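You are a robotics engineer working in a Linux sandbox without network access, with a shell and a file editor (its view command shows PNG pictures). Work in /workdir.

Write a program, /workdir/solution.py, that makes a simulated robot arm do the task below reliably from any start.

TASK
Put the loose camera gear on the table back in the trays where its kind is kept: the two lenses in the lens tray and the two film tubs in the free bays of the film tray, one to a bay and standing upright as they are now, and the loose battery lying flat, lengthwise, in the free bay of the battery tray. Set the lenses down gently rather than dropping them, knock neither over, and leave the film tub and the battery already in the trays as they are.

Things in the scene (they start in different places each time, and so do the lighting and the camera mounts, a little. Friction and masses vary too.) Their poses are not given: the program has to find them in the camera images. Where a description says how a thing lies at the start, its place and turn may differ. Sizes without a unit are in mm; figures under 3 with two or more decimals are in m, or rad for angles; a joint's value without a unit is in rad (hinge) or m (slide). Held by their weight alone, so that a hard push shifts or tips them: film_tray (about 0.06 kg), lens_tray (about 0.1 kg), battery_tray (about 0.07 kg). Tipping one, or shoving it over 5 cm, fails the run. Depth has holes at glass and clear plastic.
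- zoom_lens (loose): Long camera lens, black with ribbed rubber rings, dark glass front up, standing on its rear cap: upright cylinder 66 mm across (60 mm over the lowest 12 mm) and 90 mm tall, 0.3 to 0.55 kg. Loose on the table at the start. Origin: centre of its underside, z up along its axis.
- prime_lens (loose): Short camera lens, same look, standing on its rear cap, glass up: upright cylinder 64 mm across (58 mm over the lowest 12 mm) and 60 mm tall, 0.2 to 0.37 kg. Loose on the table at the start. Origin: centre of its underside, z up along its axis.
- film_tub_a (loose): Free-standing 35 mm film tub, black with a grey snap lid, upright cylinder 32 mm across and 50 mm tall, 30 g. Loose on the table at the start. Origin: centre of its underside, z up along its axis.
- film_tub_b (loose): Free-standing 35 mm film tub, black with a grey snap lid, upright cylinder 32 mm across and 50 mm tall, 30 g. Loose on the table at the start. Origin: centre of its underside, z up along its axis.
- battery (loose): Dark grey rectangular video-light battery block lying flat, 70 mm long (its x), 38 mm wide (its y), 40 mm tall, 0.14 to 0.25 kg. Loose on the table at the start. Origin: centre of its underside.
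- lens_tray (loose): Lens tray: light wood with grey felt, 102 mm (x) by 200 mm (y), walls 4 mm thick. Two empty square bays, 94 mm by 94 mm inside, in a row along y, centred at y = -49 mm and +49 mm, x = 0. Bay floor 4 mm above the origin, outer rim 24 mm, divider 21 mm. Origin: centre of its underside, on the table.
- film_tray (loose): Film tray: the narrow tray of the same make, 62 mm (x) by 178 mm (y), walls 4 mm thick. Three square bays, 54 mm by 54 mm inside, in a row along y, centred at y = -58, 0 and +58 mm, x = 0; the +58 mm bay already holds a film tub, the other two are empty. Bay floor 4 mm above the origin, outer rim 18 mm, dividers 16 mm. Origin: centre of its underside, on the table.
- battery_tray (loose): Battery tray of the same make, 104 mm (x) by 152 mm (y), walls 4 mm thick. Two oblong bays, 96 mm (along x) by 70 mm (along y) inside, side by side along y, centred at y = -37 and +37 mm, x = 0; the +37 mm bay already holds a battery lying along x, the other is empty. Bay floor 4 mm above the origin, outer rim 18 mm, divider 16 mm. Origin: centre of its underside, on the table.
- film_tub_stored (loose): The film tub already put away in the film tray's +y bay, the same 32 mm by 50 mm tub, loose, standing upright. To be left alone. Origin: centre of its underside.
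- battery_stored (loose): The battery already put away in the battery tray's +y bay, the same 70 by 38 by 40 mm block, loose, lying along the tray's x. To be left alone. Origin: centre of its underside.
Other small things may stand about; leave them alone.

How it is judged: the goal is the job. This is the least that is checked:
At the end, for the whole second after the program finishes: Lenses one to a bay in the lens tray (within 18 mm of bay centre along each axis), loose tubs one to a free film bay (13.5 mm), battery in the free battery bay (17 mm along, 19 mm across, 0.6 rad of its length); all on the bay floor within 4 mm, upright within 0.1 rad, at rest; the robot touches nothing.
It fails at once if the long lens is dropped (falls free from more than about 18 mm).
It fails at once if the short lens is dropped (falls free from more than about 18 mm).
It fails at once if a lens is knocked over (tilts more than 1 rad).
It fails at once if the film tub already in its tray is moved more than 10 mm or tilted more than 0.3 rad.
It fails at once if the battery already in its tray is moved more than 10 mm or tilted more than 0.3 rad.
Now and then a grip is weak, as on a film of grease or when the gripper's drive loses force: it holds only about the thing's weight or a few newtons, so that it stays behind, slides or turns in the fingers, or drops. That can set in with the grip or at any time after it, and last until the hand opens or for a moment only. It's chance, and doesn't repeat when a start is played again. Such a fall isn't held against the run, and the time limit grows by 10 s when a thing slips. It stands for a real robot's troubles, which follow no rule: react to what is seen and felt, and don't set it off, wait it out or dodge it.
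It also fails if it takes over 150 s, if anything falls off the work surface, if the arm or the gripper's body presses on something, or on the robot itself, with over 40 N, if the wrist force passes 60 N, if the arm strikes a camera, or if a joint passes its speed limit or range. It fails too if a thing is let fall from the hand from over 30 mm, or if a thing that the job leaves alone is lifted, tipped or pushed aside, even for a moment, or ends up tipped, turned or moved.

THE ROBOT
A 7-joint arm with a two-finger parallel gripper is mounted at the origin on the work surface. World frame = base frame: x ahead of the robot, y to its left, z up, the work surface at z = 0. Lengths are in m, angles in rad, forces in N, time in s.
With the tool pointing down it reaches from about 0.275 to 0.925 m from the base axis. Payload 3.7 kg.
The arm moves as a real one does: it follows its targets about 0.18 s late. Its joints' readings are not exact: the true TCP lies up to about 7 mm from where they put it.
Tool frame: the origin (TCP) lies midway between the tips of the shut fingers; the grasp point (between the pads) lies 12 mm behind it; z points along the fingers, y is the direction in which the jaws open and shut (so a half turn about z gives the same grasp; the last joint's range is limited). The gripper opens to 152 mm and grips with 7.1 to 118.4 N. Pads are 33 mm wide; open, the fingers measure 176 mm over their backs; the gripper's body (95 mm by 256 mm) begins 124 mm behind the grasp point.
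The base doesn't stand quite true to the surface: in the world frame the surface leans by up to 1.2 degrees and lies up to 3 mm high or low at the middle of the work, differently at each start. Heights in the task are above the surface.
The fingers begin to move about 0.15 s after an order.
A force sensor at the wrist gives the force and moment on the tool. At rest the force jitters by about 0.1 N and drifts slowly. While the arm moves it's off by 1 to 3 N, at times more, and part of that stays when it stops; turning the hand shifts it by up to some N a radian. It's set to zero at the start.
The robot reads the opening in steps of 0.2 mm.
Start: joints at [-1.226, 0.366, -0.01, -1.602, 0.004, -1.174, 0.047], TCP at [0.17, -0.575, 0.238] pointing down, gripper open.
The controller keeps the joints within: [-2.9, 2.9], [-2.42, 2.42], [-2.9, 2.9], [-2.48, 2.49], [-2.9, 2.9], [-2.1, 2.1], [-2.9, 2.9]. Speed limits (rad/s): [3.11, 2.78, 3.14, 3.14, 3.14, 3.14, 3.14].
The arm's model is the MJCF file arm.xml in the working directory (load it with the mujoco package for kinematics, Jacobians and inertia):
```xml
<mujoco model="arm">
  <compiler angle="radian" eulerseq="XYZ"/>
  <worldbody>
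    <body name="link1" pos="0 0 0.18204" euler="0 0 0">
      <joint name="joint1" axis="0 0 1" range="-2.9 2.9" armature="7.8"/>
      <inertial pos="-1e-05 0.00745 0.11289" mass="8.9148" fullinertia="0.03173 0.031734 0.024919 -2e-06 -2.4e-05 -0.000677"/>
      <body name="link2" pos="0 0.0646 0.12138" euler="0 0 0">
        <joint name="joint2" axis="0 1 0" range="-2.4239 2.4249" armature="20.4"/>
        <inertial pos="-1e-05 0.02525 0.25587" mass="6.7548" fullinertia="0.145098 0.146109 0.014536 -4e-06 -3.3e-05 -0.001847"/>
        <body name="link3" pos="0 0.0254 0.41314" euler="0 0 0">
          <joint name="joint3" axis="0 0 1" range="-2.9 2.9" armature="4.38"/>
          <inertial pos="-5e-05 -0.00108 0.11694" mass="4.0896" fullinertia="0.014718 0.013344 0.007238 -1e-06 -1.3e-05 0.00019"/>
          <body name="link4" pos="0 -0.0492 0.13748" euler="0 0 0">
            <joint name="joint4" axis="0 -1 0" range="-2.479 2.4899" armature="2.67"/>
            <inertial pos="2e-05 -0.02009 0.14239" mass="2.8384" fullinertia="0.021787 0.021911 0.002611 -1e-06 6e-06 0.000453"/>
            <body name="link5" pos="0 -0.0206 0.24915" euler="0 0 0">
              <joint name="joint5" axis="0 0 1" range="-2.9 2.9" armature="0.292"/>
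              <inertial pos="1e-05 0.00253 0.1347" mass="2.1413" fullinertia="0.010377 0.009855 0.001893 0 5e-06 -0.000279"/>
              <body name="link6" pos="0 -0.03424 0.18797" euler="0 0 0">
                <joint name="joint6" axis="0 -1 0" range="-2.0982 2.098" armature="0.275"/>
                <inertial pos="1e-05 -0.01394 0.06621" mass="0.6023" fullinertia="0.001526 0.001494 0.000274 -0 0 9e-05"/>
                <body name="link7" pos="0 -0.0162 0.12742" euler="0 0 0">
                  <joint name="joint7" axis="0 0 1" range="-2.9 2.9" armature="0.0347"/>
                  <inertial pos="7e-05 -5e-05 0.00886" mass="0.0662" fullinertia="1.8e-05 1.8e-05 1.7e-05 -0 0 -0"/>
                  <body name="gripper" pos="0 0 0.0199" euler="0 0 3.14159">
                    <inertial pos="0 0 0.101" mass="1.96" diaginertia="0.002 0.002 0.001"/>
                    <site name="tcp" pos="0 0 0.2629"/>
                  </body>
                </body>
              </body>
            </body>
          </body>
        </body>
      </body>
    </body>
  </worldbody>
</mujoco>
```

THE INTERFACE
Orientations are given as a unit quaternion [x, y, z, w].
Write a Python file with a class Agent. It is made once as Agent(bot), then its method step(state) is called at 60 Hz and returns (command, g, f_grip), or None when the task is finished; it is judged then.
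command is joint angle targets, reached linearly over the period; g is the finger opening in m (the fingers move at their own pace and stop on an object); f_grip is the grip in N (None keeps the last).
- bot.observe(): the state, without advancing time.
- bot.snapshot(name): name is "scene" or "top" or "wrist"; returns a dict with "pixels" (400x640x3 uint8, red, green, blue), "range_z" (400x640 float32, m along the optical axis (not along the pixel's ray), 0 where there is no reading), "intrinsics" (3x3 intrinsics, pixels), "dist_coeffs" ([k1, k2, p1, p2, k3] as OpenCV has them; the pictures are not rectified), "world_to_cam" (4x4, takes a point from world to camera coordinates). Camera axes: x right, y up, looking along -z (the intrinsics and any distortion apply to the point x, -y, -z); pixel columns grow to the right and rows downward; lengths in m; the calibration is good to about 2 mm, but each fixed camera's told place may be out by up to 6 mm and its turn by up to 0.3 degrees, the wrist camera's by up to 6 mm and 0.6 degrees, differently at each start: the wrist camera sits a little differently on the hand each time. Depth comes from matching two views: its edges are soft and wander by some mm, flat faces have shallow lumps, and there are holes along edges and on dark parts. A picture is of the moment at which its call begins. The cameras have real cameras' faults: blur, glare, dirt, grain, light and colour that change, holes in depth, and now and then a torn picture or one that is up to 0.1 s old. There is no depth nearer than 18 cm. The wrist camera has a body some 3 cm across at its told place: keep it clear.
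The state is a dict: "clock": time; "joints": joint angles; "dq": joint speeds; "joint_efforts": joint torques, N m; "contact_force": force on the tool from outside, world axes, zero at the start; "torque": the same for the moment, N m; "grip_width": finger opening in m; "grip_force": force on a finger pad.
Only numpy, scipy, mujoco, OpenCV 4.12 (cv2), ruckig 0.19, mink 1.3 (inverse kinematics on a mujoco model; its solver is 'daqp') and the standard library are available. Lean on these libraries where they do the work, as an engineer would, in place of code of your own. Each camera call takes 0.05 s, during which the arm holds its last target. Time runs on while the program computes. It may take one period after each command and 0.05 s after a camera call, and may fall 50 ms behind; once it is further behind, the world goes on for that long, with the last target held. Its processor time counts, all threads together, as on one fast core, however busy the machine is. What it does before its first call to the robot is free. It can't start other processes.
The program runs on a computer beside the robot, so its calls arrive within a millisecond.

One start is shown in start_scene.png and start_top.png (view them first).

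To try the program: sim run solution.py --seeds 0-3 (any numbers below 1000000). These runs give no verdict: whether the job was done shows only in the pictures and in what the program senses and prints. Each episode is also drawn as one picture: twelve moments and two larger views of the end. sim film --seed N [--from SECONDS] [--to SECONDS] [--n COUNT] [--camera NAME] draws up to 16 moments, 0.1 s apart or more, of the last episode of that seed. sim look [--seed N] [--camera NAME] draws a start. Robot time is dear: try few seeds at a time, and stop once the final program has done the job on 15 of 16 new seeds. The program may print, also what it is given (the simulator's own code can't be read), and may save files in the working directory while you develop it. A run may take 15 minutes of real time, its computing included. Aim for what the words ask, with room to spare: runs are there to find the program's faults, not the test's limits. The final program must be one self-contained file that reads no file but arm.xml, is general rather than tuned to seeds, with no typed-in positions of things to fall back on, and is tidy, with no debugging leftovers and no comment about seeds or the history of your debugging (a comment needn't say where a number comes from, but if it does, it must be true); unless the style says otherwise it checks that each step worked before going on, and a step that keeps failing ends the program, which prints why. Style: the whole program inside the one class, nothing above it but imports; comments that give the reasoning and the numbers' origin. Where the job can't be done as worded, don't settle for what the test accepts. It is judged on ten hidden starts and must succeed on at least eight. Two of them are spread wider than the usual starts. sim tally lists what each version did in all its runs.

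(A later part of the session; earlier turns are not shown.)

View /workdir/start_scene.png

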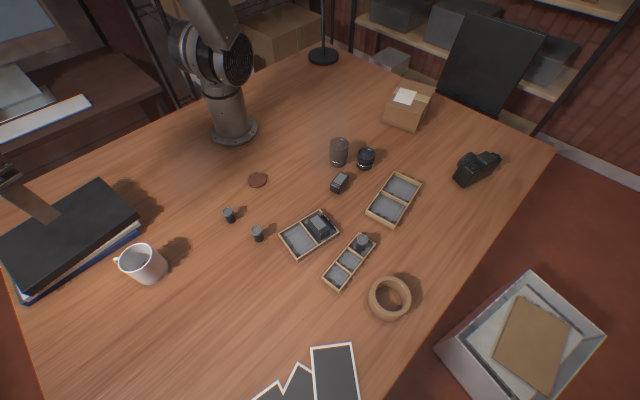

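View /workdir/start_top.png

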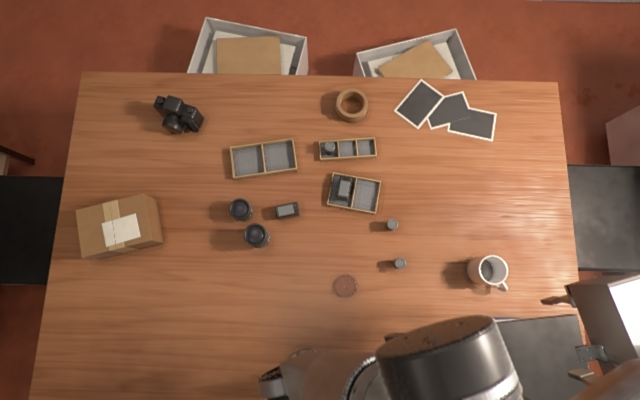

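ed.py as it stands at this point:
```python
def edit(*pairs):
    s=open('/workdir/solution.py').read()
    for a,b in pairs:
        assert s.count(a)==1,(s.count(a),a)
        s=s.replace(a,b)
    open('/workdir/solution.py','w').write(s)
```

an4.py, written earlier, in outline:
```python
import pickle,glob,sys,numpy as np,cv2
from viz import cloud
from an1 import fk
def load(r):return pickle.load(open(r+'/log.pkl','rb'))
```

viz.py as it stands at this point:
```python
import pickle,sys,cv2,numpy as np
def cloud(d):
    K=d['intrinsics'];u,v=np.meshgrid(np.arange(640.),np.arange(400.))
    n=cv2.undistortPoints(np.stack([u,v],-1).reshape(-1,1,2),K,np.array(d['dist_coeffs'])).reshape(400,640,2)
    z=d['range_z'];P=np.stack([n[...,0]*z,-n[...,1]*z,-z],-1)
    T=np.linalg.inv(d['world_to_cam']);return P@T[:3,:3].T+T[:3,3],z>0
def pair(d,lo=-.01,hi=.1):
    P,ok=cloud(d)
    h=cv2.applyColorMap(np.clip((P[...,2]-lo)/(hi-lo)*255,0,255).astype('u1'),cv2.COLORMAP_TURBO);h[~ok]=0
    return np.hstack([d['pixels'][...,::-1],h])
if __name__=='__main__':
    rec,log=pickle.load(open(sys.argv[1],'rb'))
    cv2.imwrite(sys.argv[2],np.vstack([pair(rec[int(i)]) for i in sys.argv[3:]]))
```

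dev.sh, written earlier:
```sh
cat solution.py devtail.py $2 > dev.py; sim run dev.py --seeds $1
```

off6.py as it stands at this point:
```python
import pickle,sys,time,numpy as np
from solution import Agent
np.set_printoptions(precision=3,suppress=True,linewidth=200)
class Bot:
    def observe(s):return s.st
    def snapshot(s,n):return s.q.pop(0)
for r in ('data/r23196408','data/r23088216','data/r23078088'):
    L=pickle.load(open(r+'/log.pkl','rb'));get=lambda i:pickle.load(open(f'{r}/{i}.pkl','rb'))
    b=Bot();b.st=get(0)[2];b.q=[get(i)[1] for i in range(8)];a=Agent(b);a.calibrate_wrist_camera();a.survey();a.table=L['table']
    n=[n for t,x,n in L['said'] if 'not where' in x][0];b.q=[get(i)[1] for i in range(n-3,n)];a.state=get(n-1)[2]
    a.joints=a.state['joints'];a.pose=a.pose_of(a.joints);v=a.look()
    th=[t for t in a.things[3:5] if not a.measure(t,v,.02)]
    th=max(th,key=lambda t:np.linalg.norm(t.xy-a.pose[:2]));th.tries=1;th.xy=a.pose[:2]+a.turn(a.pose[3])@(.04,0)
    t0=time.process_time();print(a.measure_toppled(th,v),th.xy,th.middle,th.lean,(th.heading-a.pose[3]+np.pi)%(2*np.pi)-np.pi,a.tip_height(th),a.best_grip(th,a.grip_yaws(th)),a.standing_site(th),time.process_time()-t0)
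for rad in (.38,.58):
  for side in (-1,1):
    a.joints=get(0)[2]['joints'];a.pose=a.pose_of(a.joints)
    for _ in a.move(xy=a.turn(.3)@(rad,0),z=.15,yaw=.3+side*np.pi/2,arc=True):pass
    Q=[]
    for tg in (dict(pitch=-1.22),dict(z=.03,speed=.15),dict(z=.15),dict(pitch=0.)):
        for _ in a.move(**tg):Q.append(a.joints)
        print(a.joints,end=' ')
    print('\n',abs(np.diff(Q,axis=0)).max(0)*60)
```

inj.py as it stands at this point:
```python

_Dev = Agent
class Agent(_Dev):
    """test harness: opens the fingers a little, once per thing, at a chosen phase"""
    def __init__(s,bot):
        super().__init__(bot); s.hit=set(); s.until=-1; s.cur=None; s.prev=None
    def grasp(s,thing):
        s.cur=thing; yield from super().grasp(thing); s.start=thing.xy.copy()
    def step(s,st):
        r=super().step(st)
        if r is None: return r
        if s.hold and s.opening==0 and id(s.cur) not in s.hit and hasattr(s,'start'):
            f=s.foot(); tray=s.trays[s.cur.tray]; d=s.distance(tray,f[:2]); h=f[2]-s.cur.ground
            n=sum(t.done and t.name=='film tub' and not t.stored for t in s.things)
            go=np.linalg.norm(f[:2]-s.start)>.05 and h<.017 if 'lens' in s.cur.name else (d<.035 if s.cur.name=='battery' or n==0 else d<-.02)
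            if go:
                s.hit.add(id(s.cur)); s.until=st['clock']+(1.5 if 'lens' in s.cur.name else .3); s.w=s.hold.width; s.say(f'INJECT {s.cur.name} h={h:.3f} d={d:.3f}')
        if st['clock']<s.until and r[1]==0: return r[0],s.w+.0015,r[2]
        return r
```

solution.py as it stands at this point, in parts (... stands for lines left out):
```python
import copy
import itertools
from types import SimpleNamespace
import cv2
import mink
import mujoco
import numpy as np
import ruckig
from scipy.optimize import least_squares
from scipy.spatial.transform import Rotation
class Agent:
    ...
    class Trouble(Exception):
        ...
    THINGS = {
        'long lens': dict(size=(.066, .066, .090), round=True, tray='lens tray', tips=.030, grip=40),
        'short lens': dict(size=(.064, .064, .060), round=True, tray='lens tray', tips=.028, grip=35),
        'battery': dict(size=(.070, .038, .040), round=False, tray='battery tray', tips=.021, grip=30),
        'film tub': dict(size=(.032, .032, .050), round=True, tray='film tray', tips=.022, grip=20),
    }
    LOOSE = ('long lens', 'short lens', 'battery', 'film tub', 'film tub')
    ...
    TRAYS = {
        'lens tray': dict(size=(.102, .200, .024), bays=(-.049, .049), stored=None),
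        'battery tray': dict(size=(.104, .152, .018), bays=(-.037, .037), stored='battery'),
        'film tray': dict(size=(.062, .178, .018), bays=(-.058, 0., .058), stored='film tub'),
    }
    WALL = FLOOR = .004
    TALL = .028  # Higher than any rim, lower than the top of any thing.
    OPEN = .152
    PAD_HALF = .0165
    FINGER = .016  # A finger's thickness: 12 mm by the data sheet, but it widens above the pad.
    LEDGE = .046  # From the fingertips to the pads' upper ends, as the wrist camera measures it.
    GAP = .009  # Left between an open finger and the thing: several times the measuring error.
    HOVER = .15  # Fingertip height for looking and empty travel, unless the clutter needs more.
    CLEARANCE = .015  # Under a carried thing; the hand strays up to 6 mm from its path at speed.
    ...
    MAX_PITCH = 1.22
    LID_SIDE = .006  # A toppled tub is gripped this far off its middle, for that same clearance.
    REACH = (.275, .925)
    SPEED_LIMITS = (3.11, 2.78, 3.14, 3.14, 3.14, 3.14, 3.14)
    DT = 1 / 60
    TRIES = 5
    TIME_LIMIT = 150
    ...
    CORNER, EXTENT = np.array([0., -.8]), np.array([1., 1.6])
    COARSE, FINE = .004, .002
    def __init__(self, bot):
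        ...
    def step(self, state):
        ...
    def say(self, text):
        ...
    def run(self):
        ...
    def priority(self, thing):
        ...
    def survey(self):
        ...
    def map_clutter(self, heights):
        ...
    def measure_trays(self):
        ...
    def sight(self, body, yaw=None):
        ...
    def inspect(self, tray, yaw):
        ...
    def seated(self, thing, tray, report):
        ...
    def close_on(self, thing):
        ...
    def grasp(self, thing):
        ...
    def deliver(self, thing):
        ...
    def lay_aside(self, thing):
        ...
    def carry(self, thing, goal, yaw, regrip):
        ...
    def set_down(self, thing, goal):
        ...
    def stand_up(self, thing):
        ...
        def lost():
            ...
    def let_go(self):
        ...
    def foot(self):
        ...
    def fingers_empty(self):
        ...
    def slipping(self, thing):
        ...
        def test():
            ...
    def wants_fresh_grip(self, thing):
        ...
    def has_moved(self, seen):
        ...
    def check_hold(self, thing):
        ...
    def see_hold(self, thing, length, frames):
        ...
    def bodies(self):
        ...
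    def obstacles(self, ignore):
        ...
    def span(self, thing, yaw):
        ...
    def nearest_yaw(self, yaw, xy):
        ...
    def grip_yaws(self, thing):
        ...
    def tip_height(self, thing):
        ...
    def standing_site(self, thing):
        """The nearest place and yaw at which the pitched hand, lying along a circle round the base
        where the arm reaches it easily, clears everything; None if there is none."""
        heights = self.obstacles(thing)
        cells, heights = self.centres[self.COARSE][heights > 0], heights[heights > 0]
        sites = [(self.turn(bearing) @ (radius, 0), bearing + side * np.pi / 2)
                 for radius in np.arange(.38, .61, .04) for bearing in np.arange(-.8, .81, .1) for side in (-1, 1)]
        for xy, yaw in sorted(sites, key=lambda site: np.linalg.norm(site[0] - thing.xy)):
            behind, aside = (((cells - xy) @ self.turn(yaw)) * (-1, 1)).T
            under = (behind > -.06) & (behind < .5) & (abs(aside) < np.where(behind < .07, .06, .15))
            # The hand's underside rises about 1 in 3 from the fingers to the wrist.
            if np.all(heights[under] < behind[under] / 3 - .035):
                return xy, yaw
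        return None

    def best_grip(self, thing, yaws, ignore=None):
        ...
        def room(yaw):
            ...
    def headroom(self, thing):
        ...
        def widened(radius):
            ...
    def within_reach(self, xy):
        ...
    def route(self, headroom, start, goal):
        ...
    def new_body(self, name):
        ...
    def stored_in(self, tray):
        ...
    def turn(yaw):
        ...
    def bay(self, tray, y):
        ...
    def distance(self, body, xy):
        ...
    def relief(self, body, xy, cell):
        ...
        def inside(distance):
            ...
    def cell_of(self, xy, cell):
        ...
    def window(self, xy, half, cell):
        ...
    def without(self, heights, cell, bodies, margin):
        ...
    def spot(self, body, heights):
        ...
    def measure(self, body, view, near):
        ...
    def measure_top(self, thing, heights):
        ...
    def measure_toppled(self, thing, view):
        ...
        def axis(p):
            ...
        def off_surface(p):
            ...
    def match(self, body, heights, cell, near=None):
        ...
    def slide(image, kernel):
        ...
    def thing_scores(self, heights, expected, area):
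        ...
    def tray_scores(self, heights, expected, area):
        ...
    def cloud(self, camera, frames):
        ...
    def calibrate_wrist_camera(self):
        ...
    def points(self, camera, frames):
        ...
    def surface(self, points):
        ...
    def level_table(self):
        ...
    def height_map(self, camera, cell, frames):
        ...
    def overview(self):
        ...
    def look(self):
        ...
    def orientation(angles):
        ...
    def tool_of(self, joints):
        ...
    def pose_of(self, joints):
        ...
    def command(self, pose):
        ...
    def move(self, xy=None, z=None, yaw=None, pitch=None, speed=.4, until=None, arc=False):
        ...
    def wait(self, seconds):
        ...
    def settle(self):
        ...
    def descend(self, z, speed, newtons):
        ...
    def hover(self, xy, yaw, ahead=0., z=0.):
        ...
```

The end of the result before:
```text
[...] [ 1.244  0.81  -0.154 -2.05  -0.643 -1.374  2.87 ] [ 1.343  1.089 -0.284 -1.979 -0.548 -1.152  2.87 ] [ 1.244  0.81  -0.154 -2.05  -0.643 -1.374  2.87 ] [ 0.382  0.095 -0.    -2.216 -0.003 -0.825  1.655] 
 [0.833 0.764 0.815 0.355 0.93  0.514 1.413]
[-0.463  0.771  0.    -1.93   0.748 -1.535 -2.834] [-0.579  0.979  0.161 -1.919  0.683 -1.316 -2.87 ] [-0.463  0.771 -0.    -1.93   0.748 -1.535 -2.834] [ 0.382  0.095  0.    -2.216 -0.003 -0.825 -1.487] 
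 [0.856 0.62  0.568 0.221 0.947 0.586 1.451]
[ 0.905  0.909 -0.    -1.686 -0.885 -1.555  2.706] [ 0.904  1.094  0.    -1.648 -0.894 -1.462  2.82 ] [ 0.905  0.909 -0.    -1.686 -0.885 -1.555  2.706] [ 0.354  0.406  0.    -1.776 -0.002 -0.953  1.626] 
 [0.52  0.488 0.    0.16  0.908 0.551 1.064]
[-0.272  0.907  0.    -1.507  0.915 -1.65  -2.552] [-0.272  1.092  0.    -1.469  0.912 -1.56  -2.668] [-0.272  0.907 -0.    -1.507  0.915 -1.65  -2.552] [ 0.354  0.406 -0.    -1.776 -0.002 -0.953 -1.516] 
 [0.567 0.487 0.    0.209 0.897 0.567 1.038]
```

```bash
cd /workdir; python - <<'E'
from ed import edit
edit(("bearing + side * np.pi / 2)\n","bearing + turn)\n"),("for side in (-1, 1)]\n        for xy, yaw in sorted","for turn in (-1.2, 1.2)]\n        for xy, yaw in sorted"),
('''"""The nearest place and yaw at which the pitched hand, lying along a circle round the base
        where the arm reaches it easily, clears everything; None if there is none."""''',
'''"""The nearest place and yaw at which the pitched hand clears everything, or None. Pointing
        1.2 rad to either side of straight out, it keeps all joints in range at these distances."""'''))
s=open('off6.py').read().replace("side*np.pi/2","side*1.2");open('off6.py','w').write(s)
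s=open('inj.py').read()
s=s.replace("    def grasp(s","""    def measure_trays(s):
        yield from super().measure_trays()
        if not TOUCH: return
        o=s.obstacles(None); free=cv2.dilate(o,np.ones((31,31)))==0; c=s.centres[s.COARSE][free]; xy=c[np.linalg.norm(c-(.45,.1),axis=1).argmin()]
        yield from s.hover(xy,0.,.04); g=s.look().plane@(*xy,1); s.opening=.02
        yield from s.move(xy=xy); yield from s.move(z=g+.01,speed=.2); yield from s.settle()
        yield from s.descend(g-.008,.005,1.5); s.say(f'TOUCH {s.pose[2]-.0003-g:.4f}'); yield from s.let_go()
    def grasp(s""").replace("_Dev = Agent","TOUCH=True\n_Dev = Agent").replace("(d<.035 if s.cur.name=='battery' or n==0 else d<-.02)","(d<.035 and n==0 and s.cur.name!='battery')")
s=s.replace("np.linalg.norm(f[:2]-s.start)>.05 and h<.017 if 'lens' in s.cur.name","np.linalg.norm(f[:2]-s.start)>.05 and h<.017 if 'long' in s.cur.name").replace("and s.cur.name!='battery'","and s.cur.name=='film tub'")
open('inj.py','w').write(s)
E
python off6.py | tail -8; time sh dev.sh 12-14 inj.py
```

```text
[ 1.637  0.844 -0.412 -2.281 -0.76  -1.04   2.87 ] [ 1.725  1.199 -0.502 -2.207 -0.611 -0.767  2.87 ] [ 1.637  0.844 -0.412 -2.281 -0.76  -1.04   2.87 ] [ 0.382  0.095 -0.    -2.216 -0.003 -0.825  1.284] 
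 [2.084 1.108 2.059 0.462 1.206 0.648 1.773]
[-0.778  0.689  0.156 -2.203  0.887 -1.293 -2.87 ] [-0.997  0.97   0.437 -2.208  0.772 -0.96  -2.87 ] [-0.778  0.689  0.156 -2.203  0.887 -1.293 -2.87 ] [ 0.382  0.095  0.    -2.216 -0.003 -0.825 -1.116] 
 [1.006 0.713 1.062 0.131 1.153 0.784 1.737]
[ 0.986  0.791 -0.    -2.046 -1.171 -1.331  2.849] [ 1.247  1.114 -0.353 -1.939 -1.014 -0.996  2.87 ] [ 0.986  0.791 -0.    -2.046 -1.171 -1.331  2.849] [ 0.354  0.406  0.    -1.776 -0.002 -0.953  1.255] 
 [0.79  0.783 1.067 0.369 1.159 0.901 1.389]
[-0.383  0.789  0.    -1.837  1.133 -1.414 -2.653] [-0.385  1.01   0.    -1.794  1.164 -1.341 -2.819] [-0.383  0.789 -0.    -1.837  1.133 -1.414 -2.653] [ 0.354  0.406 -0.    -1.776 -0.002 -0.953 -1.145] 
 [0.604 0.512 0.    0.133 1.069 0.582 1.281]
seed 12: ran (132.01 s, 10.24 s of it while the program computed)
  peaks (forces smoothed over 0.04 s; joint_speed as a share of its limit): {'wrist_N': 20.92, 'joint_speed': 0.49}
  printed:
     15.8 s  TOUCH 0.0012
     32.9 s  battery is in its bay: 0.4 mm off centre, +1.5 mm off the floor, leaning 0.01 rad, turned 0.01 rad
     42.3 s  INJECT film tub h=0.052 d=0.033
     43.4 s  film tub: it slipped out of the fingers
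     49.9 s  the film tub has toppled; standing it up
     49.9 s  film tub: no room for the fingers
     59.0 s  INJECT film tub h=0.016 d=0.035
     59.9 s  film tub moved in the fingers: 16 mm down, 1 mm along, 0.00 rad
     59.9 s  film tub: the grip is weak; putting it down for a fresh one
     79.3 s  film tub is in its bay: 1.4 mm off centre, -0.5 mm off the floor, leaning 0.01 rad, turned 0.00 rad
     96.5 s  short lens is in its bay: 1.5 mm off centre, +0.2 mm off the floor, leaning 0.01 rad, turned 0.00 rad
    103.4 s  INJECT long lens h=0.015 d=0.058
    105.0 s  long lens moved in the fingers: 6 mm down, -34 mm along, 0.41 rad
    118.5 s  long lens is in its bay: 6.9 mm off centre, +0.5 mm off the floor, leaning 0.00 rad, turned 0.00 rad
    122.4 s  the film tub has toppled; standing it up
    122.4 s  film tub: no room for the fingers
    125.4 s  the film tub has toppled; standing it up
    125.4 s  film tub: no room for the fingers
    128.4 s  the film tub has toppled; standing it up
    128.4 s  film tub: no room for the fingers
    129.9 s  giving up: the film tub is still not in its bay after 5 tries
    data/r23866491
seed 13: ran (140.43 s, 7.92 s of it while the program computed)
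  peaks (forces smoothed over 0.04 s; joint_speed as a share of its limit): {'wrist_N': 20.47, 'joint_speed': 0.54}
  printed:
     15.0 s  TOUCH -0.0002
     33.0 s  battery is in its bay: 1.2 mm off centre, +1.3 mm off the floor, leaning 0.01 rad, turned 0.06 rad
     45.3 s  INJECT film tub h=0.049 d=0.031
     46.1 s  film tub: it slipped out of the fingers
     48.4 s  film tub is badly seated: 23.8 mm off centre, -5.6 mm off the floor, leaning 0.19 rad, turned 0.00 rad
     49.9 s  the film tub has toppled; standing it up
     82.2 s  film tub is in its bay: 1.5 mm off centre, -0.7 mm off the floor, leaning 0.01 rad, turned 0.00 rad
     97.9 s  film tub is in its bay: 1.7 mm off centre, -0.8 mm off the floor, leaning 0.02 rad, turned 0.00 rad
    112.3 s  short lens is in its bay: 2.8 mm off centre, -0.1 mm off the floor, leaning 0.01 rad, turned 0.00 rad
    120.7 s  INJECT long lens h=0.016 d=0.066
    121.4 s  long lens moved in the fingers: 38 mm down, -1 mm along, 0.00 rad
    122.5 s  long lens: it slipped out of the fingers
    128.9 s  long lens moved in the fingers: 40 mm down, -2 mm along, 0.00 rad
    130.0 s  long lens moved in the fingers: 48 mm down, -2 mm along, 0.00 rad
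    138.0 s  long lens is in its bay: 2.2 mm off centre, +0.1 mm off the floor, leaning 0.01 rad, turned 0.00 rad
    138.0 s  everything is put away
    data/r23882808
seed 14: ran (126.32 s, 7.96 s of it while the program computed)
  peaks (forces smoothed over 0.04 s; joint_speed as a share of its limit): {'wrist_N': 21.27, 'joint_speed': 0.48}
  printed:
     15.2 s  TOUCH 0.0001
     31.1 s  battery is in its bay: 0.4 mm off centre, +1.6 mm off the floor, leaning 0.01 rad, turned 0.00 rad
     42.7 s  INJECT film tub h=0.047 d=0.032
     43.4 s  film tub: it slipped out of the fingers
     47.1 s  the film tub has toppled; standing it up
     78.6 s  film tub is in its bay: 1.8 mm off centre, -0.5 mm off the floor, leaning 0.01 rad, turned 0.00 rad
     93.5 s  film tub is in its bay: 1.1 mm off centre, -0.7 mm off the floor, leaning 0.01 rad, turned 0.00 rad
    111.5 s  short lens is in its bay: 2.6 mm off centre, +0.1 mm off the floor, leaning 0.02 rad, turned 0.00 rad
    121.0 s  INJECT long lens h=0.017 d=-0.051
    121.3 s  long lens moved in the fingers: 10 mm down, 0 mm along, 0.00 rad
    123.5 s  long lens is in its bay: 1.3 mm off centre, -0.2 mm off the floor, leaning 0.01 rad, turned 0.00 rad
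    123.5 s  everything is put away
    data/r23832341
seed 12 drawn, picture: /workdir/pics/film_40_12.png
seed 13 drawn, picture: /workdir/pics/film_40_13.png
seed 14 drawn, picture: /workdir/pics/film_40_14.png
3 run

real	8m3.399s
user	0m0.094s
sys	0m0.010s
```

View /workdir/pics/film_40_12.png

```bash
cd /workdir; sim film --seed 13 --from 51 --to 67 --n 16 --camera scene;  sim film --seed 13 --from 120.5 --to 132 --n 16 --camera wrist; python - <<'E'
from an4 import *
from viz import pair
r='data/r23866491';L=load(r)
n=[n for t,x,n in L['said'] if 'toppled' in x][0]
cv2.imwrite('a.png',pair(pickle.load(open(f'{r}/{n-1}.pkl','rb'))[1]))
for r in ('data/r23882808','data/r23832341'):
    print(np.abs([s['joints'] for s,_,_ in load(r)['log']]).max(0))
E
```

View /workdir/a.png

View /workdir/pics/part_3_13.png

View /workdir/pics/part_4_13.png

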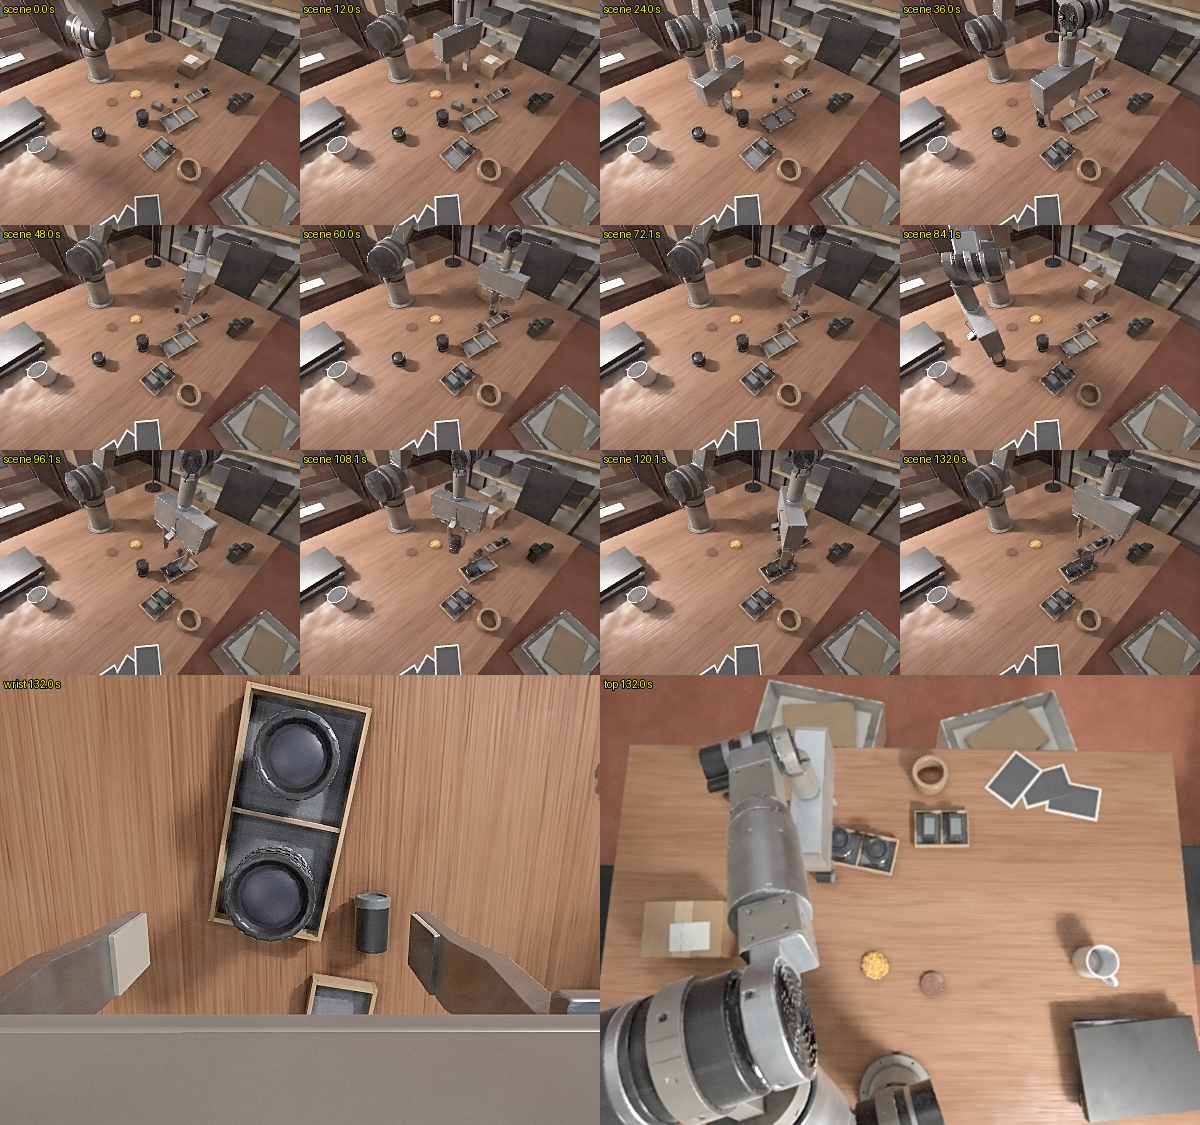

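```text
picture: /workdir/pics/part_3_13.png
picture: /workdir/pics/part_4_13.png
[1.9079 1.1723 0.5043 2.409  0.8926 1.1737 2.87  ]
[1.2266 0.9595 0.3164 2.2093 1.0377 1.3845 2.8703]
```

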